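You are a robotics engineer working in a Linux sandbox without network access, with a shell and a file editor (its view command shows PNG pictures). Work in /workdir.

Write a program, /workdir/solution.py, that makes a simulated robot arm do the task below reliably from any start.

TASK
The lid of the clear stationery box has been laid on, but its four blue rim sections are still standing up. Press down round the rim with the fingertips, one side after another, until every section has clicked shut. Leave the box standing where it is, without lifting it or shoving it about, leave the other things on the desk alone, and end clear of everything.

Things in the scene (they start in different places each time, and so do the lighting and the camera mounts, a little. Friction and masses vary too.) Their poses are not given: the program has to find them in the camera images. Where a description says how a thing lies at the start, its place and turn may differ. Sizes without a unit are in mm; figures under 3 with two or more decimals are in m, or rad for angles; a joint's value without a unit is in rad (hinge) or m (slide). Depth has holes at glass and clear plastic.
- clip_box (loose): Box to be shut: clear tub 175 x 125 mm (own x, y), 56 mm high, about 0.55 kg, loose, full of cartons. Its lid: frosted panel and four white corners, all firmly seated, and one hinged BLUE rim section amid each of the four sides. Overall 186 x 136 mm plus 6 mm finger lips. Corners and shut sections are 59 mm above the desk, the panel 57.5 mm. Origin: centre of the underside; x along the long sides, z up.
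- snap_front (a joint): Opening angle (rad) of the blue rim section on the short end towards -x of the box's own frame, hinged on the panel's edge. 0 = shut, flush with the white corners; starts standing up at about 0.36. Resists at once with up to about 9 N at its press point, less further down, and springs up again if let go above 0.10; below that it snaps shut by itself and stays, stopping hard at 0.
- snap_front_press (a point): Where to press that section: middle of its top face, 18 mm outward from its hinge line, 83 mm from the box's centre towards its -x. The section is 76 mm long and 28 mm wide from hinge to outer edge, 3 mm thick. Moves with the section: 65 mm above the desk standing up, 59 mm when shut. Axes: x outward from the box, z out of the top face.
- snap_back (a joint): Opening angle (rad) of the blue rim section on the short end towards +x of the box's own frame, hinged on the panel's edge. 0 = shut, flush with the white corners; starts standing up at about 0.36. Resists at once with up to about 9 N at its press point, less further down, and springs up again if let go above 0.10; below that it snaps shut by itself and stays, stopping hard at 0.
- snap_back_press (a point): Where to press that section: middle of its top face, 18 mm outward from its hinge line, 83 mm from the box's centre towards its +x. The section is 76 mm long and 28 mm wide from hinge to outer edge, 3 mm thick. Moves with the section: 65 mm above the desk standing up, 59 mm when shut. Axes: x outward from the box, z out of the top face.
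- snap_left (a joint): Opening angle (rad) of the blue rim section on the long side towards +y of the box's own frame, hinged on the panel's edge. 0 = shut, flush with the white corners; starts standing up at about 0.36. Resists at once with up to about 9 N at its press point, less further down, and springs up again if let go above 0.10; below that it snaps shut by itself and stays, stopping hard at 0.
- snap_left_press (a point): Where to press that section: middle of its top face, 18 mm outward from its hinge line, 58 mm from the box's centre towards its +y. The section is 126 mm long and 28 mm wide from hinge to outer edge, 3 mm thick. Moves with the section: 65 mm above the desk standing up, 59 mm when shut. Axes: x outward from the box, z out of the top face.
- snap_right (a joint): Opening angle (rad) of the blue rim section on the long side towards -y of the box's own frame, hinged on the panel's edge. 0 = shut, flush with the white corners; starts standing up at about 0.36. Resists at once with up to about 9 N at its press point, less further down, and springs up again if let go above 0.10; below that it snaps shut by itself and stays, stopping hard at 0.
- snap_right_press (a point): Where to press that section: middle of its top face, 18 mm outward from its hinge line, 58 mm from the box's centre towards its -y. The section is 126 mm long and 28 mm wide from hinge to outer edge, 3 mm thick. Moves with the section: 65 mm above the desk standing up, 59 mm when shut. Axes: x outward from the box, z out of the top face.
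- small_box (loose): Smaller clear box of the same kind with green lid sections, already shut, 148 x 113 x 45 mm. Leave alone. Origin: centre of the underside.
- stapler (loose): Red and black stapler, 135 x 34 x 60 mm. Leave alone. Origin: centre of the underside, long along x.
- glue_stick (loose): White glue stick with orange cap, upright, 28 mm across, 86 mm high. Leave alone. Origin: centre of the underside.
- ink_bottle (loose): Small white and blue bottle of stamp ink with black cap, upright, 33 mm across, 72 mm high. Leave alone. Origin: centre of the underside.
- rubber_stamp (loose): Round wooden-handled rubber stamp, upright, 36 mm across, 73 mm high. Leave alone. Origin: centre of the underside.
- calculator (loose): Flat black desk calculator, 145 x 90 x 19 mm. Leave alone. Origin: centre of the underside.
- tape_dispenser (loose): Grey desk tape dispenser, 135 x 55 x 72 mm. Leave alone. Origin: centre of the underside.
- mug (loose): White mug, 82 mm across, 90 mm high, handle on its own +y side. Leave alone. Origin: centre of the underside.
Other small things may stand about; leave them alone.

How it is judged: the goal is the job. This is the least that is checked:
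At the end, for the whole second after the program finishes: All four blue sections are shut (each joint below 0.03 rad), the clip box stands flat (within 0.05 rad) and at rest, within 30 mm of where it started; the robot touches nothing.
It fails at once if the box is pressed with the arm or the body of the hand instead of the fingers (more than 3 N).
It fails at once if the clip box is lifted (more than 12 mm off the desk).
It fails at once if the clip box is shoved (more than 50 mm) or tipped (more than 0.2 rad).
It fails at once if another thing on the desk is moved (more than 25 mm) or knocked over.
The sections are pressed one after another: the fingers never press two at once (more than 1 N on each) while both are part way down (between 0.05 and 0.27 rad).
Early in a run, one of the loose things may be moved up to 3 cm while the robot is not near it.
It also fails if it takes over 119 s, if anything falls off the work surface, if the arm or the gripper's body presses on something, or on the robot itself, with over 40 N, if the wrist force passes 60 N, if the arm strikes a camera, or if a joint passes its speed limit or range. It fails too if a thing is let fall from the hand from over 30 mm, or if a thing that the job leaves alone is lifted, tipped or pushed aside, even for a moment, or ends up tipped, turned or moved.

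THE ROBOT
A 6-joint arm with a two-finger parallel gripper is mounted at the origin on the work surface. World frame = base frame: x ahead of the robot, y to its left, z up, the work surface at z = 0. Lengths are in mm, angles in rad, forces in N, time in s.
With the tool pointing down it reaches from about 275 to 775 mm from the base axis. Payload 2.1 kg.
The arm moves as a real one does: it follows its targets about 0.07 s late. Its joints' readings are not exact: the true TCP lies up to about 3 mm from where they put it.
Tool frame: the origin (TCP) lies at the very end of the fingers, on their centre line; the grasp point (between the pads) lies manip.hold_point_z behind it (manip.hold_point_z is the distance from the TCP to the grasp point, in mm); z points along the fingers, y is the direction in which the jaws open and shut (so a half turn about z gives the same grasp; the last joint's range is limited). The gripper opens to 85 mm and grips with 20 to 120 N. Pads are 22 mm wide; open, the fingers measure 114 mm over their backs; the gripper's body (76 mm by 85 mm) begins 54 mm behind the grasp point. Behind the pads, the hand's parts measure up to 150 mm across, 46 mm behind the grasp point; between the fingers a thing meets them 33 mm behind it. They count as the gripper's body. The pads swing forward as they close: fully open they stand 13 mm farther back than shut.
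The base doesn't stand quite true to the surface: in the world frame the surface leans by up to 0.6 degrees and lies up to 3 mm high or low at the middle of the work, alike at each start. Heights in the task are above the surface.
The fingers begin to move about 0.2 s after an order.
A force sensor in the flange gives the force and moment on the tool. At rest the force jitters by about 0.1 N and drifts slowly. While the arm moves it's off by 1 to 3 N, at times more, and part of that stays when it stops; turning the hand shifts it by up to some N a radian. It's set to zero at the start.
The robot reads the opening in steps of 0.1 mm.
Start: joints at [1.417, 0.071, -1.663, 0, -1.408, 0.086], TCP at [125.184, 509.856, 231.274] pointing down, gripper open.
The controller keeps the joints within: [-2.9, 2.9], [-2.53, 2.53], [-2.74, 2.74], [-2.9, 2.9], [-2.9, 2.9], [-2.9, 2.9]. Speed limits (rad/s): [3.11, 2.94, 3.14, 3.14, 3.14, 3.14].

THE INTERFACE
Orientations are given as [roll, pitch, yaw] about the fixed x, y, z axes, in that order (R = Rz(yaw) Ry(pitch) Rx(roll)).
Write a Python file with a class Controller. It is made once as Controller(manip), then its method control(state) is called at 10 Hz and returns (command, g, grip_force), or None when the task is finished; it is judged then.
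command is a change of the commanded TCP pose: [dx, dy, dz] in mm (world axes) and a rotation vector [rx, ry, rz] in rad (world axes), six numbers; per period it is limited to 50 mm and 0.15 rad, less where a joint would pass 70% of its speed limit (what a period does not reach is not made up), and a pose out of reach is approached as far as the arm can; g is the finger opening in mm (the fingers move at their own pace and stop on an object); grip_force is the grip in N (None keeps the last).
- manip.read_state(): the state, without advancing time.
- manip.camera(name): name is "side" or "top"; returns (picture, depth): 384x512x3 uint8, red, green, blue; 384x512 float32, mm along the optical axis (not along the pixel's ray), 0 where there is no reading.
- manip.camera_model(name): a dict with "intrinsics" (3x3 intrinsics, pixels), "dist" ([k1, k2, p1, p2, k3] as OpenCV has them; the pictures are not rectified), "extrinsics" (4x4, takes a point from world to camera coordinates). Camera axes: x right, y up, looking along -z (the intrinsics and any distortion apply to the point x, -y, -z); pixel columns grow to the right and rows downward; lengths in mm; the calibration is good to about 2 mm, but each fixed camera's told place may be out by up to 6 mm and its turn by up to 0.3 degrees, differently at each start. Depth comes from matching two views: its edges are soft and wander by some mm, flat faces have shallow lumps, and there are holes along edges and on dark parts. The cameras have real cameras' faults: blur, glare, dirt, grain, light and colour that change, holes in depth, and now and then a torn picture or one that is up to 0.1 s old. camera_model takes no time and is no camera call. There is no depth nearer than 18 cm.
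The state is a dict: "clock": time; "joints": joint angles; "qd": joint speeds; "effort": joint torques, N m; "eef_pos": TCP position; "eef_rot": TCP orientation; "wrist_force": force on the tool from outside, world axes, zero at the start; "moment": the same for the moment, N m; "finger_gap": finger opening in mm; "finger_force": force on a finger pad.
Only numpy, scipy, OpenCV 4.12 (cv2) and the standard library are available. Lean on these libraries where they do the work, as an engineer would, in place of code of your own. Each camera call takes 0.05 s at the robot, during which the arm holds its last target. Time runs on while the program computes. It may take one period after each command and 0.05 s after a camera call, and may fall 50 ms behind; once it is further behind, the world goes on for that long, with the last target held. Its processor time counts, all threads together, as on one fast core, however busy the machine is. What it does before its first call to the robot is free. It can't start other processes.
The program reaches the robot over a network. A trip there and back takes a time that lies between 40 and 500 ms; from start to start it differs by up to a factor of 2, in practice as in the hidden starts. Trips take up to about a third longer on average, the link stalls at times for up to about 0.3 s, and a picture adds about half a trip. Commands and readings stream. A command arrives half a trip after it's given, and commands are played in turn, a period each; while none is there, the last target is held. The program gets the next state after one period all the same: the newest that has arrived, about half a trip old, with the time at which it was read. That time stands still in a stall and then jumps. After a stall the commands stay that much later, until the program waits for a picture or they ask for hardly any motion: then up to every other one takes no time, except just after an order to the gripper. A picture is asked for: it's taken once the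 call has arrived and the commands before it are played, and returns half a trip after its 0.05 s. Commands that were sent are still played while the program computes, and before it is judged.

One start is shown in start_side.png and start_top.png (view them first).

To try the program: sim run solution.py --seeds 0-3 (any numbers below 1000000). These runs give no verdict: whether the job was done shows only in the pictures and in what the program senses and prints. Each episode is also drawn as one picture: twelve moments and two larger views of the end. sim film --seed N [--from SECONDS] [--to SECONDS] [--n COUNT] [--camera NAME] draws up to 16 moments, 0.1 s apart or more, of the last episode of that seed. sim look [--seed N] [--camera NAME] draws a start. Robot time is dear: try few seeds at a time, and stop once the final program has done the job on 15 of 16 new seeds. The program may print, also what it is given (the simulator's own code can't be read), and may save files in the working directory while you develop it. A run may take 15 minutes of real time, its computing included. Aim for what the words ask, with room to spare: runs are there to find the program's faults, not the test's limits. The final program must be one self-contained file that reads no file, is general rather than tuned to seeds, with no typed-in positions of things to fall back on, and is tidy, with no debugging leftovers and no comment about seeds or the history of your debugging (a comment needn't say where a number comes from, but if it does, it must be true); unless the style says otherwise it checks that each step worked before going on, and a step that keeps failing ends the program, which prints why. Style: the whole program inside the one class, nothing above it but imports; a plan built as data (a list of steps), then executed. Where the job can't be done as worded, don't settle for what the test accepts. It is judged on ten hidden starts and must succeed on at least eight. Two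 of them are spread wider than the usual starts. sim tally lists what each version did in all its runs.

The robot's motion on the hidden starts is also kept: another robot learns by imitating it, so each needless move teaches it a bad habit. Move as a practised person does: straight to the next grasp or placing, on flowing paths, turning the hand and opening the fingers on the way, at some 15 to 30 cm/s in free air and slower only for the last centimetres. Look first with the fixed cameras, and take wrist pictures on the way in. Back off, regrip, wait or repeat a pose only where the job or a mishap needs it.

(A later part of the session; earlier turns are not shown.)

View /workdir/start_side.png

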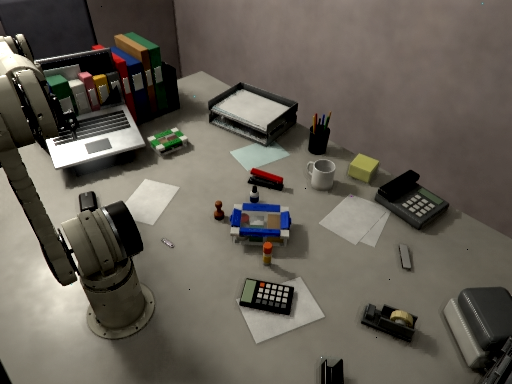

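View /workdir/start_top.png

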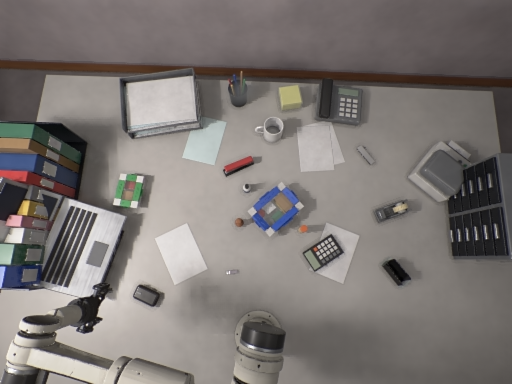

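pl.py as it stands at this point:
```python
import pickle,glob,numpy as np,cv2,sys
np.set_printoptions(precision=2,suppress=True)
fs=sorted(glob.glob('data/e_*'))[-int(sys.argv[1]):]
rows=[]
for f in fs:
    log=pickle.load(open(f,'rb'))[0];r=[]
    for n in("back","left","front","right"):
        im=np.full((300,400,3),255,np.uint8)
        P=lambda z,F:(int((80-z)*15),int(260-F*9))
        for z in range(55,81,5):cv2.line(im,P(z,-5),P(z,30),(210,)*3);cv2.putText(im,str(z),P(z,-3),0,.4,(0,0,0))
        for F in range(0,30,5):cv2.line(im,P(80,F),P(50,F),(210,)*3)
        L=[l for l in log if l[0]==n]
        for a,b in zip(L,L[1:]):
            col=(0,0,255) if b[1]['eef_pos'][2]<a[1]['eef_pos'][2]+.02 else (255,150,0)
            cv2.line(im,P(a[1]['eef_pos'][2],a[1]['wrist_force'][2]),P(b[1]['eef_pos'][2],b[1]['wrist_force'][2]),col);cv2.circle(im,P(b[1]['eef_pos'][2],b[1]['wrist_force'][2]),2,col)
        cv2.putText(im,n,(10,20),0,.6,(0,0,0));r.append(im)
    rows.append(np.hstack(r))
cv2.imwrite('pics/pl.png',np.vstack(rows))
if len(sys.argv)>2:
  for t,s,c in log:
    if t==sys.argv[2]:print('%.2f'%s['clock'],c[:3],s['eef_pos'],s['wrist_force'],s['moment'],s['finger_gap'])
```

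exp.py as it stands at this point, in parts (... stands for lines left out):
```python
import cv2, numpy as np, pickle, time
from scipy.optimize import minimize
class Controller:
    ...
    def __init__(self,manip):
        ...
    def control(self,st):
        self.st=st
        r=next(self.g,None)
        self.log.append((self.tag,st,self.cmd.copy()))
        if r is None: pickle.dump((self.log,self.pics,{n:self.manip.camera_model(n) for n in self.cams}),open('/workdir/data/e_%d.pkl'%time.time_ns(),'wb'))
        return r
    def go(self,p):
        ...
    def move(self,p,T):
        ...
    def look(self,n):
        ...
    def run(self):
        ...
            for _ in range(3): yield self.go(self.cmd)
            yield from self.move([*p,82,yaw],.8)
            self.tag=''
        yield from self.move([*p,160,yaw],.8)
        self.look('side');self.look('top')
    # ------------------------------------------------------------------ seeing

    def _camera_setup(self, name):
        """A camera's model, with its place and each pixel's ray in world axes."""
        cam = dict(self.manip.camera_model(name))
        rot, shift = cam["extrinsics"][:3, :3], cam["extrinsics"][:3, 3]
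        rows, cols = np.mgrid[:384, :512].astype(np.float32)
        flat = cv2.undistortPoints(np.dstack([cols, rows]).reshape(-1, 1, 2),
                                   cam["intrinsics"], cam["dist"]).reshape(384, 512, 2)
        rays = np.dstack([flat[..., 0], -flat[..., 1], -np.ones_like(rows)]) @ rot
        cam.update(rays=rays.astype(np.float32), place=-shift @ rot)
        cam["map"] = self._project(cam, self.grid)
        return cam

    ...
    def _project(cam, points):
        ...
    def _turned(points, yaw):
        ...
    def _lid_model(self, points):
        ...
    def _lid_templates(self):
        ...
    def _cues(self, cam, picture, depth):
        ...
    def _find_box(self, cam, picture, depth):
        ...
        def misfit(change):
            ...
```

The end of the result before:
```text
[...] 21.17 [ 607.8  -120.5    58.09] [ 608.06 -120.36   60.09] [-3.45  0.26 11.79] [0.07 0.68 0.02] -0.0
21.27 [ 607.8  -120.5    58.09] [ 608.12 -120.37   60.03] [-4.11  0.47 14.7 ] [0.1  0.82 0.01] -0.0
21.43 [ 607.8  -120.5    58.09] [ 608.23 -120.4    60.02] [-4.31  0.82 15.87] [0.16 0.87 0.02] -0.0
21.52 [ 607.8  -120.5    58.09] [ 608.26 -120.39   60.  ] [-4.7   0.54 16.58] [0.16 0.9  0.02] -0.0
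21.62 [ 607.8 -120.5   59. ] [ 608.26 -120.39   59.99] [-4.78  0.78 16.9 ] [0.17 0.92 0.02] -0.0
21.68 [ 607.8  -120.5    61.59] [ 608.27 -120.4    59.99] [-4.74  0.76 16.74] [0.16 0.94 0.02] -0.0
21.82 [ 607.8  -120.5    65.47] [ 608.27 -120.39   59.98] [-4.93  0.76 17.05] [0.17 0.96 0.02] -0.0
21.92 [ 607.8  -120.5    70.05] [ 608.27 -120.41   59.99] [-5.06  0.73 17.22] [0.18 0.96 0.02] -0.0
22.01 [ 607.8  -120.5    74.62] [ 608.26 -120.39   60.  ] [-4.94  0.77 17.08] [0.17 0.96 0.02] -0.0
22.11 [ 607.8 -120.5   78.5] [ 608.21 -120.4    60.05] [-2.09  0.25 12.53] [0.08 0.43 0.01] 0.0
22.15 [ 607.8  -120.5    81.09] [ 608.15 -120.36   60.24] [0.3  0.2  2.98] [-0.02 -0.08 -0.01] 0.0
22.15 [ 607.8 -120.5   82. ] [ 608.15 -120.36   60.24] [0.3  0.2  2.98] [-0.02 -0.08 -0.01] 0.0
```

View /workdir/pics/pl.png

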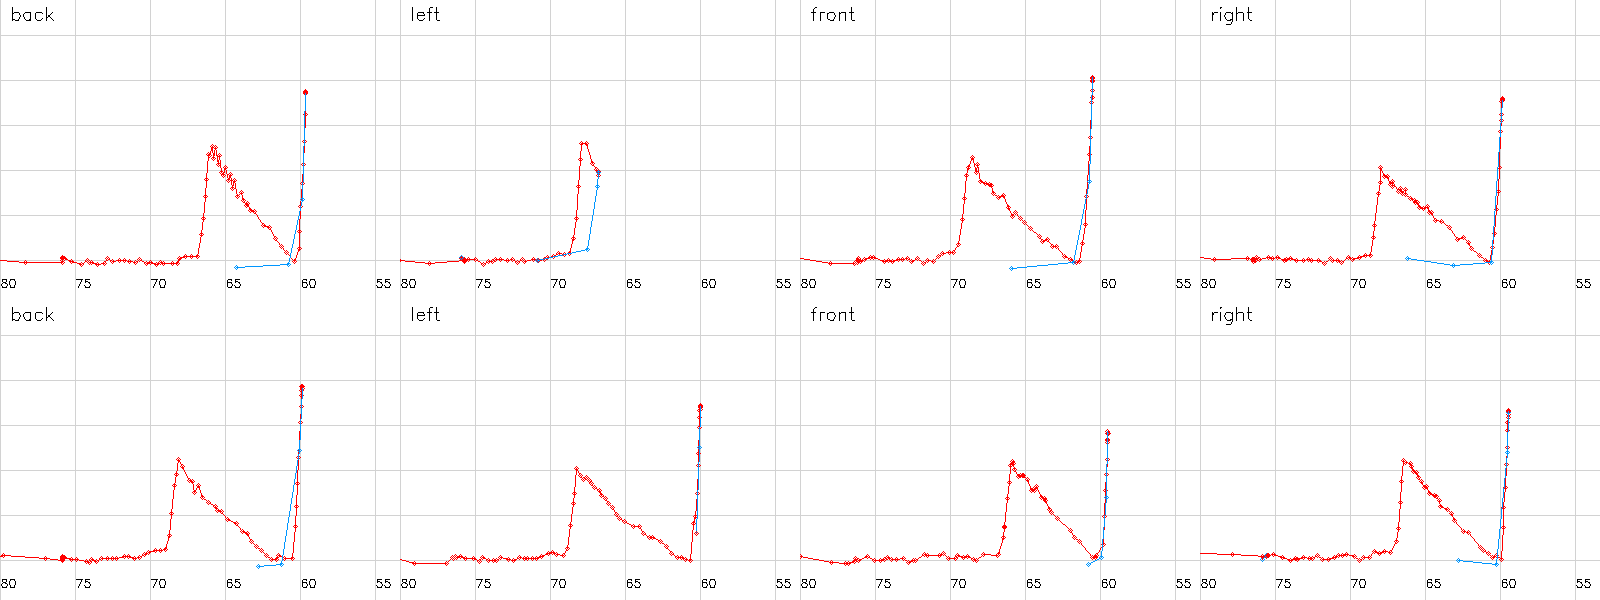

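```bash
cd /workdir; cat > head.txt <<'E'
import inspect
from collections import deque

import cv2
import numpy as np
from scipy.interpolate import BPoly
from scipy.optimize import minimize


class Controller:
    """Shuts the four blue rim sections of the clip box with the closed fingertips.

    The fixed cameras give the box's place and turn. The wrist force shows each click:
    the section resists, gives way, and then stops the fingers level with the lid.
    Units are mm, rad, N and s.
    """

    # The lid, in the box's frame. Sections are listed in order round the rim:
    # outward direction, distance of the press point from the centre, length.
    # The lid is the same after a half turn, so either end may be taken for the front.
    SECTIONS = {
        "back": ((1, 0), 83.0, 76.0),
        "left": ((0, 1), 58.0, 126.0),
        "front": ((-1, 0), 83.0, 76.0),
        "right": ((0, -1), 58.0, 126.0),
    }
    LID_HALF = np.array([93.0, 68.0])
    LID_HEIGHT = 59.0
    SECTION_WIDTH = 28.0
    PRESS_ARM = 18.0        # from the hinge to the press point
    OPEN_ANGLE = 0.36

    # Seeing
    CAMERAS = ("side", "top")
    REACH = 775.0
    CELL = 5.0              # of the overhead map in which the box is sought
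    MIN_FIT = 0.5
    CAMERAS_AGREE = (24.0, 0.08)    # distance and turn that mounting errors can explain
    UNMOVED = (4.0, 0.04)           # distance and turn between two views of a box at rest
    CLEARLY_NEARER = 12.0

    # Moving; heights are those of the fingertips above the shut lid
    PERIOD = 0.1
    SPEED = 280.0
    ACCELERATION = 650.0
    GRIP = 60.0
    HOVER_HEIGHT = 48.0     # clears the things that stand round the box
    HOP_HEIGHT = 32.0       # of the control points of the arc between two sections
    PRESS_HEIGHT = 15.0     # just above a standing section
    LEAVE_HEIGHT = 100.0

    # Pressing
    PRESS_SPEEDS = ((0.0, 3.0, 10.0, PRESS_HEIGHT), (8.0, 12.0, 14.0, 35.0))  # height, speed
    LEAD = 1.8              # target's depth below the fingers when feeling for the stop
    FELT = 3.5              # least change of force that counts
    MAX_FORCE = 30.0
    AIM_STEP = 7.0          # change of aim after a press that gave no click
    TRIES = 3

    def __init__(self, manip):
        cv2.setNumThreads(1)
        self.manip = manip
        self.state = None
        self.target = None              # commanded x, y, z, yaw
        self.box = None                 # x, y, yaw
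        self.first_views = {}           # the box as each camera first saw it
        self.aim = np.zeros(2)          # correction to the box's place, found by touch
        self.lid = self.LID_HEIGHT      # height of the shut lid, corrected by touch
        self.order = []
        self.shut = set()
        self.felt_flat = set()
        self.free_force = deque([0.0], maxlen=5)

        x, y = np.meshgrid(np.arange(0, 900, self.CELL), np.arange(-800, 800, self.CELL),
                           indexing="ij")
        self.grid = np.dstack([x, y, np.full_like(x, self.LID_HEIGHT)])
        # Slightly askew, so that the samples fall evenly about the lid's edges.
        self.samples = self._turned(np.dstack(np.meshgrid(
            np.linspace(-108, 108, 56), np.linspace(-83, 83, 44), indexing="ij")), 0.05)
        self.templates = self._lid_templates()
        self.cameras = {name: self._camera_setup(name) for name in self.CAMERAS}
        self.commands = self._execute(self._build_plan())

    def control(self, state):
        self.state = state
        if self.target is None:
            self.target = np.append(state["eef_pos"], state["eef_rot"][2])
        if state["eef_pos"][2] > self.lid + self.PRESS_HEIGHT:
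            self.free_force.append(state["wrist_force"][2])
        return next(self.commands, None)

    # ---------------------------------------------------------------- the plan

    def _build_plan(self):
        """The steps in order, each with the steps that prepare another try at it."""
        plan = [{"do": self._survey},
                {"do": self._hover, "with": (0,)},
                {"do": self._look_again},
                {"do": self._check_hand, "mend": [{"do": self._hover, "with": (0,)},
                                                  {"do": self._look_again}]}]
        for turn in range(len(self.SECTIONS)):
            plan.append({"do": self._press, "with": (turn,),
                         "mend": [{"do": self._rise, "with": (self.HOVER_HEIGHT,)},
                                  {"do": self._look_again}]})
        plan.append({"do": self._rise, "with": (self.LEAVE_HEIGHT,)})
        return plan

    def _execute(self, plan):
        """Yields the commands of the whole plan and says how it ended."""
        fault = yield from self._run_steps(plan)
        if fault:
            print(f"Stopped with {len(self.shut)} of 4 sections shut: {fault}.")
            if self.target[2] < self.lid + self.PRESS_HEIGHT:
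                yield from self._rise(self.LEAVE_HEIGHT)
        else:
            print("All four sections are shut and the hand is clear.")

    def _run_steps(self, steps):
        """Runs steps in turn. A step returns None, or what went wrong; so does this."""
        for step in steps:
            for tries_left in reversed(range(self.TRIES)):
                fault = step["do"](*step.get("with", ()))
                if inspect.isgenerator(fault):
                    fault = yield from fault
                if not fault:
                    break
                if tries_left:
                    print(f"Trying again: {fault}.")
                    fault = yield from self._run_steps(step.get("mend", []))
                if fault:
                    return fault
        return None

    # --------------------------------------------------------------- the steps

    def _survey(self):
        """Finds the box with both cameras and chooses the section to begin with."""
        views = {}
        for name in self.CAMERAS:
            view = self._view(name)
            if view is not None:
                views[name] = view
        if not views:
            return "no camera shows the clip box"
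        poses = list(views.values())
        if not self._alike(poses[0], poses[-1], self.CAMERAS_AGREE):
            return "the cameras disagree about where the box is"
        self.first_views = views
        self.box = self._mean_pose(poses)

        # Begin near the hand, on a side where it will not hide the lid from the side camera.
        to_hand = self.target[:2] - self.box[:2]
        from_camera = self.box[:2] - self.cameras["side"]["place"][:2]
        best = self._turned(to_hand / np.linalg.norm(to_hand)
                            + 0.7 * from_camera / np.linalg.norm(from_camera), -self.box[2])
        names = list(self.SECTIONS)
        first = int(np.argmax([best @ self.SECTIONS[name][0] for name in names]))
        self.order = names[first:] + names[:first]
        print(f"Box at {self.box[0]:.0f}, {self.box[1]:.0f} mm, turned {self.box[2]:.2f} rad,"
              f" seen from: {', '.join(views)}.")
        return None

    def _hover(self, turn):
        """Sweeps to above a section, closing the fingers and turning the hand on the way."""
        goal = self._pose_over(self.order[turn], self.HOVER_HEIGHT)
        yield from self._glide(goal, max(self.target[2], goal[2]))

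    def _look_again(self):
        """Follows the box if it has been moved; a move must show in two pictures."""
        for name, first in self.first_views.items():
            view = self._view(name)
            if view is None:
                continue
            if not self._alike(first, view, self.UNMOVED):
                repeat = self._view(name)
                if repeat is None or not self._alike(view, repeat, self.UNMOVED):
                    return "the pictures do not show the box at rest"
                print(f"The box has moved by {np.linalg.norm((view - first)[:2]):.0f} mm.")
            self.box = self._mean_pose([
                view if other == name else self._carried_along(pose, first, view)
                for other, pose in self.first_views.items()])
            return None
        return "no camera shows the clip box any more"

    def _check_hand(self):
        """Checks that the resting hand is where it was sent, with the fingers together."""
        state = self.manip.read_state()
        if np.linalg.norm(state["eef_pos"] - self.target[:3]) > 5:
            state = yield from self._settle()
        if np.linalg.norm(state["eef_pos"] - self.target[:3]) > 5:
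            self.target = np.append(state["eef_pos"], state["eef_rot"][2])
            return "the hand did not arrive above the box"
        return "the fingers did not close" if state["finger_gap"] > 3 else None

    def _press(self, turn):
        """Arcs over to a section and presses it until it has clicked shut."""
        name = self.order[turn]
        yield from self._glide(self._pose_over(name, self.PRESS_HEIGHT),
                               max(self.target[2], self.lid + self.HOP_HEIGHT),
                               end_speed=self.PRESS_SPEEDS[1][-1])
        outcome = yield from self._push_down()

        # A section that is firm and level with the lid at two aims is already shut.
        if outcome == "clicked" or (outcome == "felt flat" and name in self.felt_flat):
            self.shut.add(name)
            self.lid = self.state["eef_pos"][2]
            print(f"The {name} section {outcome} and stopped at {self.lid:.1f} mm.")
            return None
        if outcome == "felt flat":
            self.felt_flat.add(name)
        # A miss passes outside the rim; a press that meets no give is too near the hinge.
        outward = self._turned(self.SECTIONS[name][0], self.box[2])
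        self.aim += outward * (-self.AIM_STEP if outcome == "was missed" else self.AIM_STEP)
        return f"the {name} section {outcome} and gave no click"

    def _rise(self, height):
        """Lifts the fingers straight up and checks that they have left the lid."""
        goal = self.target.copy()
        goal[2] = self.lid + height
        yield from self._glide(goal, (self.target[2] + goal[2]) / 2)
        for _ in range(20):
            if self.state["eef_pos"][2] > self.lid + self.PRESS_HEIGHT:
                return None
            yield self._command(goal)
        return "the hand did not rise clear of the lid"

    # ------------------------------------------------------ moving and feeling

    def _command(self, pose):
        """The command that takes the target to a pose (x, y, z, yaw), fingers shut."""
        change = pose - self.target
        self.target = np.array(pose)
        return [*change[:3], 0.0, 0.0, change[3]], 0.0, self.GRIP

    def _settle(self):
        """Holds still until the readings have caught up, and returns them."""
        for _ in range(8):
            yield self._command(self.target)
            if np.linalg.norm(self.state["eef_pos"] - self.target[:3]) < 2:
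                break
        return self.state

    def _pose_over(self, name, height):
        """The pose above a section's press point, squared to the box by the least turn."""
        outward, distance, _ = self.SECTIONS[name]
        place = self.box[:2] + self.aim + distance * self._turned(outward, self.box[2])
        turn = (self.box[2] - self.target[3] + np.pi / 4) % (np.pi / 2) - np.pi / 4
        return np.array([*place, self.lid + height, self.target[3] + turn])

    def _glide(self, goal, crest, end_speed=0.0):
        """Follows a Bezier arc whose control points lie above its ends, at z = crest."""
        points = np.array([self.target, self.target, goal, goal])
        points[1:3, 2] = crest
        path = BPoly(points[:, None], [0, 1])(np.linspace(0, 1, 300))
        pieces = np.linalg.norm(np.diff(path[:, :3], axis=0), axis=1) + 1e-6
        gone = np.append(0, np.cumsum(pieces))
        speed = np.sqrt(np.minimum(2 * self.ACCELERATION * gone,
                                   2 * self.ACCELERATION * (gone[-1] - gone) + end_speed ** 2))
        speed = np.minimum(speed, self.SPEED)
        times = np.append(0, np.cumsum(2 * pieces / (speed[1:] + speed[:-1])))
        periods = int(np.ceil(times[-1] / self.PERIOD))
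        for time in np.linspace(0, times[-1], periods + 1)[1:]:
            yield self._command(np.array([np.interp(time, times, axis) for axis in path.T]))

    def _push_down(self):
        """Lowers the fingers onto a section and tells what was felt.

        The readings come late, so the target runs freely only to about the lid's height.
        Below that it stays within LEAD of the fingers, which bounds the force at the stop.
        Until the lid has been felt its height is less sure, and the free run ends sooner.
        """
        free_run, tolerance = (-0.8, 3.0) if self.shut else (1.0, 6.0)
        trace = []
        lowest, lowered_at = np.inf, self.state["clock"]
        while True:
            place, clock = self.state["eef_pos"], self.state["clock"]
            floor = self.lid + free_run
            if np.linalg.norm(place[:2] - self.target[:2]) < 5:
                height = place[2] - self.lid
                force = self.state["wrist_force"][2] - np.median(self.free_force)
                trace.append((height, force))
                if abs(height) < tolerance and self._shows_click(np.array(trace)):
                    return "clicked"
                if height < -tolerance:
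                    return "was missed"
                if height < lowest - 0.3:
                    lowest, lowered_at = height, clock
                if force > self.MAX_FORCE:
                    break
                floor = min(floor, place[2] - self.LEAD)
            if clock - lowered_at > 1.5:
                break
            now = self.target[2]
            step = self.PERIOD * np.interp(now - self.lid, *self.PRESS_SPEEDS)
            yield self._command(self.target - [0, 0, np.clip(now - floor, 0, step), 0])
        return "felt flat" if abs(lowest) < tolerance else "did not go down"

    def _shows_click(self, trace):
        """Whether (height, force) readings show resistance some way up, and now a hard stop."""
        heights, forces = trace.T
        travel = heights - heights[-1]
        resistance = np.where((travel > 2) & (travel < 11), forces, 0)
        peak = np.argmax(resistance)
        return resistance[peak] > self.FELT and forces[-1] > forces[peak + 1:].min() + self.FELT

    # ---------------------------------------------------------- poses of the box

    @staticmethod
    def _change(old, new):
        """The change from one pose (x, y, yaw) to another, half turns left aside."""
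        change = new - old
        change[2] = (change[2] + np.pi / 2) % np.pi - np.pi / 2
        return change

    def _alike(self, one, other, limits):
        change = self._change(one, other)
        return np.linalg.norm(change[:2]) < limits[0] and abs(change[2]) < limits[1]

    def _mean_pose(self, poses):
        return poses[0] + np.mean([self._change(poses[0], pose) for pose in poses], axis=0)

    def _carried_along(self, pose, before, after):
        """One camera's first view, brought up to date with a move that the other has seen.
        A view that lies clearly nearer the end of the move was taken after it."""
        to_before, to_after = (np.linalg.norm((pose - end)[:2]) for end in (before, after))
        if np.hypot(to_after, self.CLEARLY_NEARER) < to_before and not self._alike(
                before, after, self.UNMOVED):
            return np.append(pose[:2], after[2])
        return pose + self._change(before, after)

E
python3 - <<'E'
p=open('/workdir/percep.txt').read()
p=p.replace('''    def _camera_setup(''','''    def _view(self, name):
        """The box's (x, y, yaw) as one camera shows it, or None if two pictures do not."""
        for _ in range(2):
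            pose, fit = self._find_box(self.cameras[name], *self.manip.camera(name))
            if fit > self.MIN_FIT:
                return pose
        return None

    def _camera_setup(''',1)
open('/workdir/solution.py','w').write(open('/workdir/head.txt').read()+p)
E
cat > devtail.txt <<'E'

import pickle, time as _t
Base=Controller
class Controller(Base):
    def __init__(s,m):
        s.log=[];s.pics=[];s.tag='';super().__init__(m)
    def _find_box(s,cam,p,d):
        r=super()._find_box(cam,p,d);n='side' if cam is s.cameras['side'] else 'top'
        s.pics.append((n,(p,d)));print('  ',n,np.round(r[0],2),round(r[1],2),s.manip.read_state()['clock']);return r
    def _press(s,t):
        s.tag=s.order[t];r=yield from super()._press(t);s.log.append((s.tag,s.state,s.target.copy()));s.tag='';return r
    def control(s,st):
        r=super().control(st);s.log.append((s.tag,st,s.target.copy()))
        if r is None:
            s._view('side')
            pickle.dump((s.log,s.pics,{n:s.manip.camera_model(n) for n in s.cameras}),open('/workdir/data/e_%d.pkl'%_t.time_ns(),'wb'))
        return r
E
cat solution.py devtail.txt > dev.py; sim run dev.py --seeds 8-11; python3 pl.py 4 left
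```

View /workdir/pics/pl.png

```text
seed 8: ran (16.8 s, 0.14 s of it while the program computed)
  peaks (forces smoothed over 0.04 s; joint_speed as a share of its limit): {'wrist_N': 19.06, 'joint_speed': 0.26}
  printed:
       side [515.97  48.89   1.75] 0.84 0.4833
       top [518.96  54.05   1.74] 0.88 1.0333
    Box at 517, 51 mm, turned 1.75 rad, seen from: side, top.
       side [516.    49.02   1.75] 0.85 4.2583
    The back section clicked and stopped at 59.6 mm.
    The left section clicked and stopped at 60.1 mm.
    The front section clicked and stopped at 60.1 mm.
    The right section clicked and stopped at 59.7 mm.
    All four sections are shut and the hand is clear.
       side [516.74  47.89   1.74] 0.85 15.3667
seed 9: ran (16.57 s, 0.15 s of it while the program computed)
  peaks (forces smoothed over 0.04 s; joint_speed as a share of its limit): {'wrist_N': 16.74, 'joint_speed': 0.27}
  printed:
       side [550.39   7.58   2.37] 0.83 0.5417
       top [564.32   4.94   2.35] 0.88 1.1417
    Box at 557, 6 mm, turned 2.36 rad, seen from: side, top.
       side [550.32   7.34   2.37] 0.83 4.3917
    The back section clicked and stopped at 60.0 mm.
    The left section clicked and stopped at 60.3 mm.
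    The front section clicked and stopped at 60.0 mm.
    The right section clicked and stopped at 59.6 mm.
    All four sections are shut and the hand is clear.
       side [551.31   6.26   2.37] 0.83 15.125
seed 10: ran (15.91 s, 0.15 s of it while the program computed)
  peaks (forces smoothed over 0.04 s; joint_speed as a share of its limit): {'wrist_N': 16.09, 'joint_speed': 0.21}
  printed:
       side [525.23 -31.92   1.34] 0.8 0.4583
       top [533.   -35.52   1.33] 0.88 0.8167
    Box at 529, -34 mm, turned 1.33 rad, seen from: side, top.
       side [525.27 -31.78   1.34] 0.8 4.1167
    The back section clicked and stopped at 59.9 mm.
    The left section clicked and stopped at 60.4 mm.
    The front section clicked and stopped at 61.0 mm.
    The right section clicked and stopped at 60.2 mm.
    All four sections are shut and the hand is clear.
       side [525.7  -32.95   1.34] 0.82 14.5
seed 11: ran (16.57 s, 0.17 s of it while the program computed)
  peaks (forces smoothed over 0.04 s; joint_speed as a share of its limit): {'wrist_N': 16.4, 'joint_speed': 0.24}
  printed:
       side [544.64 -79.2    0.86] 0.83 0.5417
       top [538.32 -76.81   0.86] 0.89 0.9833
    Box at 541, -78 mm, turned 0.86 rad, seen from: side, top.
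       side [544.27 -79.52   0.86] 0.84 4.775
    The back section clicked and stopped at 60.1 mm.
    The left section clicked and stopped at 60.3 mm.
    The front section clicked and stopped at 61.0 mm.
    The right section clicked and stopped at 60.6 mm.
    All four sections are shut and the hand is clear.
       side [546.   -80.26   0.86] 0.87 15.1083
seed 8 drawn, picture: /workdir/pics/film_14_8.png
seed 9 drawn, picture: /workdir/pics/film_14_9.png
seed 10 drawn, picture: /workdir/pics/film_14_10.png
seed 11 drawn, picture: /workdir/pics/film_14_11.png
4 run
6.78 [594.6  -15.22  62.25] [594.97 -15.06  60.09] [0.26 1.3  4.87] [ 0.12 -0.3   0.02] 0.0
6.88 [590.13 -16.39  70.57] [594.96 -15.05  60.07] [0.24 1.05 5.1 ] [ 0.12 -0.29  0.02] 0.0
6.99 [577.04 -19.81  79.04] [594.95 -15.07  60.06] [0.56 1.15 4.95] [ 0.13 -0.3   0.01] 0.0
7.09 [555.99 -25.3   84.65] [594.95 -15.04  60.07] [0.52 1.21 5.05] [ 0.12 -0.3   0.02] 0.0
7.17 [531.38 -31.73  86.3 ] [594.98 -15.07  60.  ] [-0.47  1.67  8.22] [ 0.23 -0.13  0.02] 0.0
7.29 [512.56 -36.65  84.46] [593.55 -15.29  61.21] [-0.62  0.1  -0.41] [ 0.01 -0.03  0.01] 0.0
7.38 [500.58 -39.78  80.28] [589.85 -16.22  67.18] [-1.2   0.75 -0.76] [ 0.01 -0.01  0.01] 0.0
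7.48 [496.95 -40.72  75.09] [581.78 -18.44  74.84] [-1.    0.68 -0.7 ] [ 0.02 -0.06  0.02] 0.0
7.60 [496.95 -40.72  71.59] [559.78 -24.09  82.67] [-1.15  0.34  0.05] [ 0.01 -0.02  0.01] 0.0
7.69 [496.95 -40.72  69.56] [538.08 -29.86  86.17] [-1.74  1.25  1.68] [-0.01  0.02  0.01] 0.0
7.78 [496.95 -40.72  68.18] [520.5  -34.61  86.9 ] [-1.14 -0.7   1.8 ] [-0.01  0.03  0.01] 0.0
7.84 [496.95 -40.72  66.83] [509.78 -37.51  85.66] [-1.73  0.87  1.51] [-0.01  0.04  0.01] 0.0
7.97 [496.95 -40.72  65.52] [499.64 -40.21  81.8 ] [-1.76  0.9   0.94] [-0.    0.04  0.01] 0.0
8.09 [496.95 -40.72  64.25] [497.59 -40.66  75.42] [-1.75  0.39  0.39] [-0.    0.02  0.01] 0.0
8.17 [496.95 -40.72  63.02] [496.82 -40.67  71.8 ] [-0.57  0.21  0.12] [0.01 0.   0.01] 0.0
8.20 [496.95 -40.72  61.83] [496.77 -40.67  70.69] [-0.75  0.35  0.04] [ 0.   -0.01  0.01] 0.0
8.30 [496.95 -40.72  60.8 ] [496.72 -40.66  68.79] [-3.51  1.55  6.58] [0.32 0.47 0.01] 0.0
8.40 [496.95 -40.72  59.9 ] [496.89 -40.65  68.4 ] [-5.97  2.16 12.28] [0.44 0.95 0.01] 0.0
8.60 [496.95 -40.72  59.29] [497.2  -40.65  65.88] [-4.15  2.58  6.51] [0.51 0.55 0.02] 0.0
8.69 [496.95 -40.72  59.29] [497.08 -40.63  64.45] [-3.47  2.85  4.69] [0.44 0.44 0.01] 0.0
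8.79 [496.95 -40.72  59.29] [496.98 -40.65  62.97] [-2.95  1.78  2.74] [0.32 0.3  0.01] 0.0
8.85 [496.95 -40.72  59.29] [497.02 -40.65  62.16] [-2.23  0.65  1.61] [0.11 0.14 0.01] 0.0
8.95 [496.95 -40.72  59.22] [497.07 -40.67  61.02] [-1.32  0.06  0.55] [ 0.   -0.01  0.02] 0.0
9.09 [496.95 -40.72  59.22] [497.14 -40.71  60.35] [-4.1   0.84  9.65] [0.09 0.5  0.  ] -0.0
```

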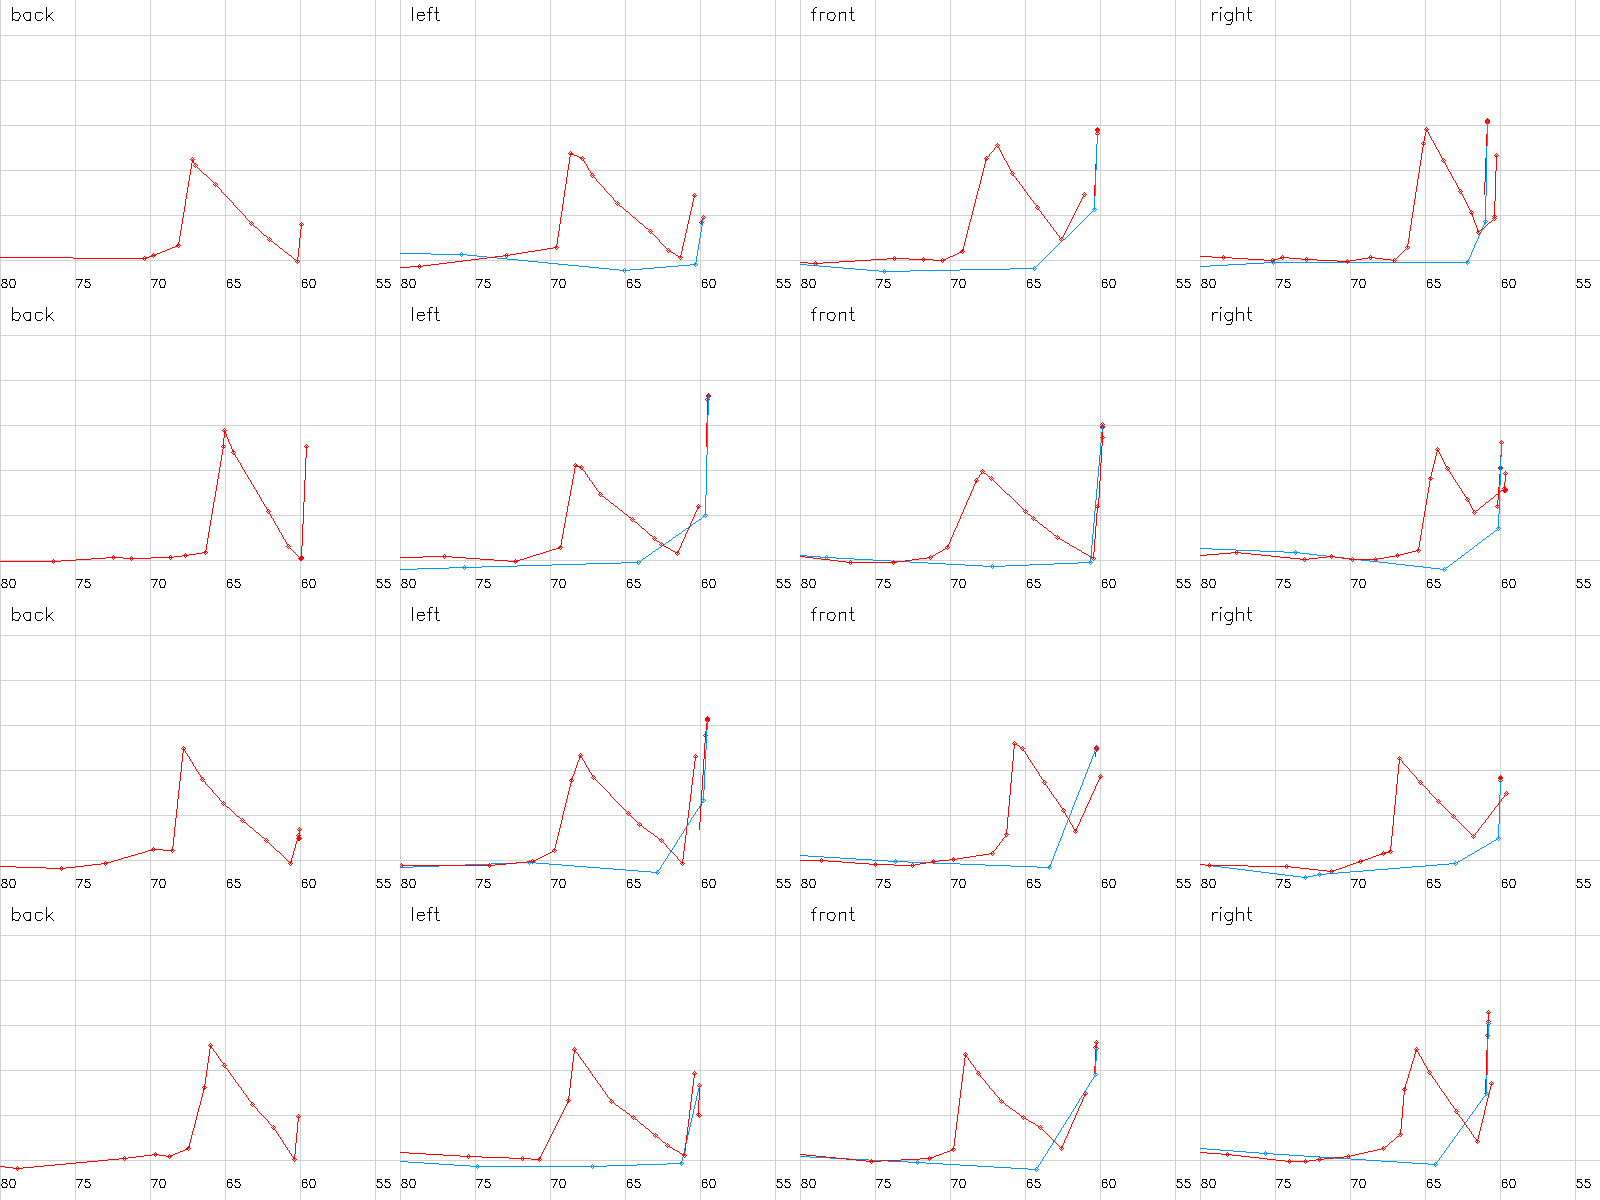

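```bash
cd /workdir; cat > an.py <<'E'
import pickle,glob,numpy as np,cv2,sys
from solution import Controller
np.set_printoptions(precision=1,suppress=True)
for f in sorted(glob.glob('data/e_*'))[-int(sys.argv[1]):]:
    log,pics,ms=pickle.load(open(f,'rb'))
    class M: camera_model=staticmethod(lambda n:ms[n])
    c=Controller(M);S=[p for n,p in pics if n=='side'];T=[p for n,p in pics if n=='top']
    cam=c.cameras['side'];s=c._find_box(cam,*S[0])[0];t=c._find_box(c.cameras['top'],*T[0])[0]
    H=[]
    for k,p in enumerate((S[0],S[-1])):
        c.shut=set(c.SECTIONS) if k else set()
        q=c._find_box(cam,*p)[0];q=s+c._change(s,q)
        P=cam['place']+cam['rays']*p[1][...,None];P=P[(p[1]>0)&(P[...,2]>45)&(P[...,2]<90)]
        L=c._turned(P[:,:2]-q[:2],-q[2]);h=[]
        for n,(o,d,l) in c.SECTIONS.items():
            m=(abs(L@o-d+2)<7)&(abs(L@[-o[1],o[0]])<l/2-10);h.append(np.median(P[m,2]))
        H.append(h)
    out=[];e=np.zeros(2)
    for n in c.SECTIONS:
        A=[l for l in log if l[0]==n]
        if not A: continue
        xy=min(A,key=lambda l:l[2][2])[2][:2] if 0 else A[-1][2][:2]
        A=np.array([(l[1]['eef_pos'][2],l[1]['wrist_force'][2]) for l in A if np.linalg.norm(l[1]['eef_pos'][:2]-xy)<4])
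        i=np.argmax(A[:,1]>3);tr=A[i,0]+A[i,1]*.07-A[:,0].min();out.append(tr)
        o=xy-(s+t)[:2]/2-(q-s)[:2];e+=o/np.linalg.norm(o)*tr/2/.376
    print(t[:2],'side-top',(s-t)[:2],'aim err',e,'travel',np.array(out),'drop',np.subtract(*H),'moved',(q-s)[:2])
E
python3 an.py 6
```

View /workdir/pics/film_14_9.png

```text
[560.6 -69.6] side-top [-3.4 -1. ] aim err [ 7.6 -6.2] travel [7.2 1.8 9.  8.7] drop [6.  0.9 7.3 4.9] moved [-2.4 -0.9]
[628.  -62.9] side-top [-11.4  -2.9] aim err [-3.1 -0.7] travel [9.1 8.9 7.1 7.6] drop [8.6 7.9 3.  5.2] moved [ 0.3 -1.3]
[533.  -35.5] side-top [-7.8  3.6] aim err [-4.1  2.4] travel [8.1 9.1 7.3 5.8] drop [2.  5.8 6.5 5.4] moved [ 0.5 -1. ]
[519.  54.] side-top [-3.  -5.2] aim err [-4.  -3.4] travel [6.5 8.9 8.7 5.6] drop [6.  8.4 7.3 3. ] moved [ 0.8 -1. ]
[564.3   4.9] side-top [-13.9   2.6] aim err [-3.1  1.3] travel [8.6 8.9 6.6 7.9] drop [4.9 7.8 4.8 5.6] moved [ 0.9 -1.3]
[538.3 -76.8] side-top [ 6.3 -2.4] aim err [-4.7  0.3] travel [6.8 8.9 8.8 6.4] drop [3.9 7.  7.  5.3] moved [ 1.4 -1.1]
```

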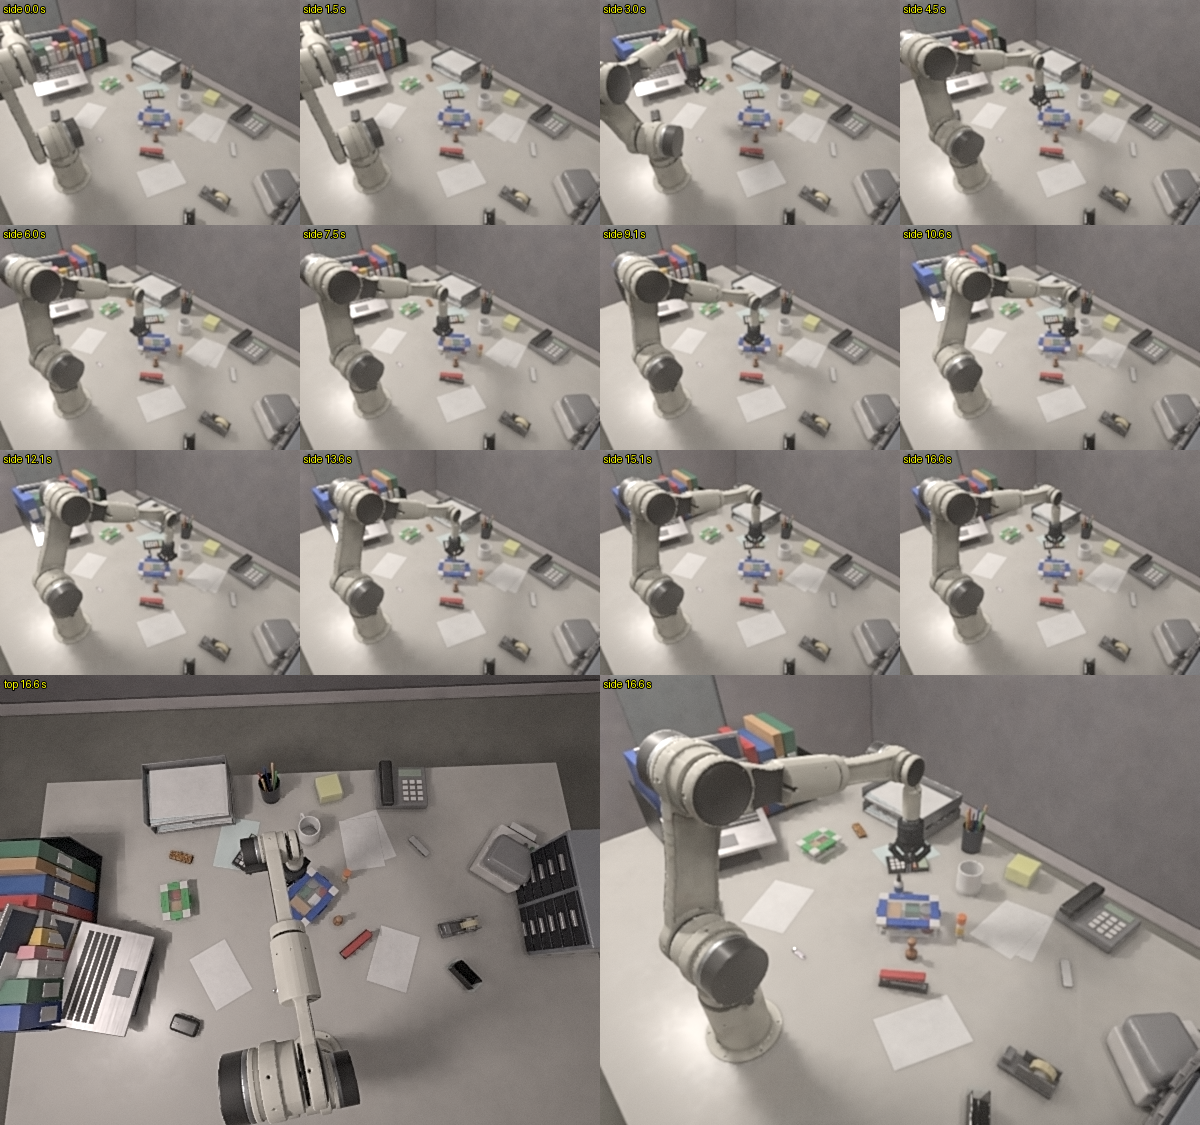

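```bash
cd /workdir; python3 - <<'E'
s=open('solution.py').read()
def rep(a,b):
    global s
    assert s.count(a)==1,a
    s=s.replace(a,b)
rep('''    CAMERAS = ("side", "top")
''','''    CAMERAS = {"side": 1.0, "top": 2.0}     # weights: a slanting view is the less exact
''')
rep('self.box = self._mean_pose(poses)','self.box = self._mean_pose(views)')
rep('''self._mean_pose([
                view if other == name else self._carried_along(pose, first, view)
                for other, pose in self.first_views.items()])''','''self._mean_pose({
                other: view if other == name else self._carried_along(pose, first, view)
                for other, pose in self.first_views.items()})''')
rep('''    def _mean_pose(self, poses):
        return poses[0] + np.mean([self._change(poses[0], pose) for pose in poses], axis=0)
''','''    def _mean_pose(self, views):
        """The weighted mean of the cameras' views."""
        poses = list(views.values())
        return poses[0] + np.average([self._change(poses[0], pose) for pose in poses], axis=0,
                                     weights=[self.CAMERAS[name] for name in views])
''')
open('solution.py','w').write(s)
E
for v in -19 24; do cat solution.py devtail.txt > inj.py; cat >> inj.py <<E
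    def _survey(s):
        r=super()._survey();s.aim+=$v*s._turned(s.SECTIONS[s.order[0]][0],s.box[2]);return r
E
sim run inj.py --seeds 11; done; python3 pl.py 2
```

View /workdir/pics/pl.png

```text
seed 11: ran (24.37 s, 0.17 s of it while the program computed)
  peaks (forces smoothed over 0.04 s; joint_speed as a share of its limit): {'wrist_N': 24.51, 'joint_speed': 0.24}
  printed:
       side [544.64 -79.47   0.86] 0.85 0.475
       top [538.91 -76.87   0.86] 0.88 1.0
    Box at 541, -78 mm, turned 0.86 rad, seen from: side, top.
       side [544.63 -79.4    0.86] 0.84 4.875
    Trying again: the back section felt flat and gave no click.
       side [544.61 -79.31   0.86] 0.83 10.0083
    The back section felt flat and stopped at 62.5 mm.
    The left section clicked and stopped at 60.5 mm.
    The front section clicked and stopped at 59.0 mm.
    The right section clicked and stopped at 60.4 mm.
    All four sections are shut and the hand is clear.
       side [546.68 -78.2    0.86] 0.83 22.925
seed 11 drawn, picture: /workdir/pics/film_15_11.png
1 run
seed 11: ran (42.83 s, 0.38 s of it while the program computed)
  peaks (forces smoothed over 0.04 s; joint_speed as a share of its limit): {'wrist_N': 43.04, 'joint_speed': 0.25}
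  printed:
       side [544.64 -79.47   0.86] 0.85 0.475
       top [538.91 -76.87   0.86] 0.88 1.0
    Box at 541, -78 mm, turned 0.86 rad, seen from: side, top.
       side [544.56 -79.37   0.86] 0.84 4.875
    Trying again: the back section was missed and gave no click.
       side [541.63 -82.19   0.87] 0.84 17.4417
       side [541.6  -82.21   0.88] 0.84 18.05
    The box has moved by 4 mm.
    Trying again: the back section felt flat and gave no click.
       side [541.5  -82.49   0.87] 0.84 23.4583
       side [541.61 -82.45   0.87] 0.84 24.15
    The box has moved by 4 mm.
    The back section felt flat and stopped at 57.9 mm.
    The left section clicked and stopped at 60.3 mm.
    Trying again: the front section felt flat and gave no click.
       side [541.68 -84.86   0.86] 0.68 35.1
       side [541.23 -84.82   0.87] 0.66 35.7083
    The box has moved by 6 mm.
    The front section clicked and stopped at 61.1 mm.
    The right section clicked and stopped at 60.5 mm.
    All four sections are shut and the hand is clear.
       side [542.83 -82.85   0.87] 0.87 41.3583
seed 11 drawn, picture: /workdir/pics/film_16_11.png
1 run
```

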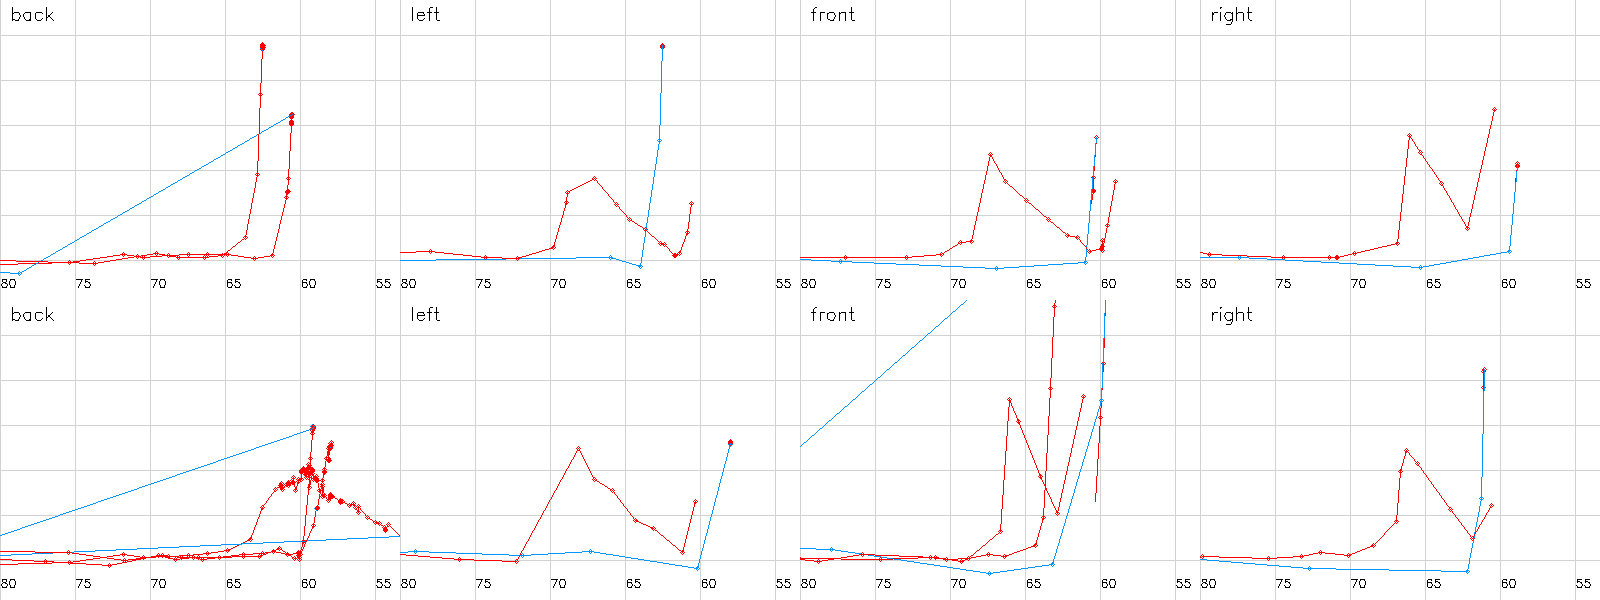

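```bash
cd /workdir; python3 - <<'E'
s=open('solution.py').read()
def rep(a,b):
    global s
    assert s.count(a)==1,a
    s=s.replace(a,b)
a=s.index('        # A section that is firm and level');b=s.index('    def _rise(')
s=s[:a]+'''        height = self.state["eef_pos"][2]
        step_out = self.AIM_STEP * self._turned(self.SECTIONS[name][0], self.box[2])
        if outcome == "clicked":
            self.lid = height
            print(f"The {name} section clicked and stopped at {height:.1f} mm.")
        elif outcome == "felt firm" and height < self.firm_at.get(name, -np.inf) + self.LEVEL:
            # A standing section would have been higher one step farther out.
            self.lid = self.firm_at[name]
            self.aim -= step_out
            print(f"The {name} section lies level at {self.lid:.1f} mm: it is already shut.")
        else:
            # A miss passes outside the rim; a press that meets no give is too near the hinge.
            self.aim += -step_out if outcome == "was missed" else step_out
            self.firm_at = {name: height} if outcome == "felt firm" else {}
            return f"the {name} section {outcome} and gave no click"
        self.shut.add(name)
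        return None

'''+s[b:]
rep('self.felt_flat = set()','self.firm_at = {}               # height at which the last press met no give')
rep('return "felt flat" if','return "felt firm" if')
rep('''    TRIES = 3
''','''    LEVEL = 0.6             # most that a shut section rises over that change
    TRIES = 4
''')
rep('''    AIM_STEP = 7.0 ''','''    AIM_OUT = 2.0           # beyond the press point: errors towards the hinge matter more
    AIM_STEP = 7.0 ''')
rep('''        place = self.box[:2] + self.aim + distance * self._turned(outward, self.box[2])
''','''        offset = (distance + self.AIM_OUT) * self._turned(outward, self.box[2])
        place = self.box[:2] + self.aim + offset
''')
open('solution.py','w').write(s)
E
for v in -21 22; do cat solution.py devtail.txt > inj.py; cat >> inj.py <<E
    def _survey(s):
        r=super()._survey();s.aim+=$v*s._turned(s.SECTIONS[s.order[0]][0],s.box[2]);return r
E
sim run inj.py --seeds 11; done; python3 pl.py 2; python3 an.py 2
cat > mock.py <<'E'
import pickle,glob,numpy as np
from solution import Controller
d=pickle.load(open(sorted(glob.glob('data/c_*'))[0],'rb'))
class M: camera_model=staticmethod(lambda n:d[n+'_m'])
B=np.array([550,0,3.1]);mv=np.array([20,-20,.2]);es=np.array([-5,3,0]);et=np.array([2,-2,0])
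for name,seq in(('late move',[B+es,B+et,B+es+mv-[0,0,np.pi],B+es+mv]),('between',[B+es,B+et+mv*[.5,.5,0],B+es+mv*[.5,.5,0],B+es+mv*[.5,.5,0]]),('no side',[None,B+et,B+et])):
    c=Controller(M);c.target=np.array([125,510,231,1.33]);it=iter(seq);c._view=lambda n:next(it)
    print(name,c._survey(),c._look_again(),c.box)
E
python3 mock.py
```

View /workdir/pics/pl.png

```text
seed 11: ran (27.3 s, 0.17 s of it while the program computed)
  peaks (forces smoothed over 0.04 s; joint_speed as a share of its limit): {'wrist_N': 23.88, 'joint_speed': 0.21}
  printed:
       side [544.64 -79.47   0.86] 0.85 0.475
       top [538.91 -76.87   0.86] 0.88 1.0
    Box at 541, -78 mm, turned 0.86 rad, seen from: side, top.
       side [544.63 -79.4    0.86] 0.84 4.875
    Trying again: the back section felt firm and gave no click.
       side [544.59 -79.27   0.86] 0.83 10.0083
    Trying again: the back section felt firm and gave no click.
       side [544.56 -79.1    0.86] 0.83 14.7583
    The back section clicked and stopped at 60.1 mm.
    The left section clicked and stopped at 60.4 mm.
    The front section clicked and stopped at 60.6 mm.
    The right section clicked and stopped at 60.4 mm.
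    All four sections are shut and the hand is clear.
       side [545.76 -80.2    0.86] 0.86 25.825
seed 11 drawn, picture: /workdir/pics/film_17_11.png
1 run
seed 11: ran (39.01 s, 0.23 s of it while the program computed)
  peaks (forces smoothed over 0.04 s; joint_speed as a share of its limit): {'wrist_N': 22.41, 'joint_speed': 0.23}
  printed:
       side [544.64 -79.47   0.86] 0.85 0.475
       top [538.91 -76.87   0.86] 0.88 1.0
    Box at 541, -78 mm, turned 0.86 rad, seen from: side, top.
       side [544.56 -79.37   0.86] 0.84 4.875
    Trying again: the back section was missed and gave no click.
       side [541.81 -82.15   0.87] 0.84 17.4417
    Trying again: the back section felt firm and gave no click.
       side [541.38 -82.32   0.87] 0.84 23.1917
       side [541.48 -82.34   0.87] 0.84 23.8167
    The box has moved by 4 mm.
    The back section lies level at 59.1 mm: it is already shut.
    The left section clicked and stopped at 60.2 mm.
    The front section clicked and stopped at 61.2 mm.
    The right section clicked and stopped at 60.5 mm.
    All four sections are shut and the hand is clear.
       side [542.71 -82.69   0.87] 0.87 37.4667
seed 11 drawn, picture: /workdir/pics/film_18_11.png
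1 run
[538.9 -76.9] side-top [ 5.7 -2.6] aim err [-7.2 -3.5] travel [5.5 8.9 9.2 7. ] drop [5.4 7.3 9.1 4.5] moved [ 1.1 -0.7]
[538.9 -76.9] side-top [ 5.7 -2.6] aim err [-3.   0.4] travel [1.6 8.6 6.3 6.9] drop [5.4 8.2 7.2 5.4] moved [-1.9 -3.2]
Box at 550, -0 mm, turned 3.10 rad, seen from: side, top.
The box has moved by 28 mm.
late move None None [ 5.69666667e+02 -2.03333333e+01  1.58407346e-01]
Box at 556, -7 mm, turned 3.10 rad, seen from: side, top.
The box has moved by 14 mm.
between None None [559.66666667 -10.33333333   3.1       ]
Box at 552, -2 mm, turned 3.10 rad, seen from: top.
no side None None [552.   -2.    3.1]
```

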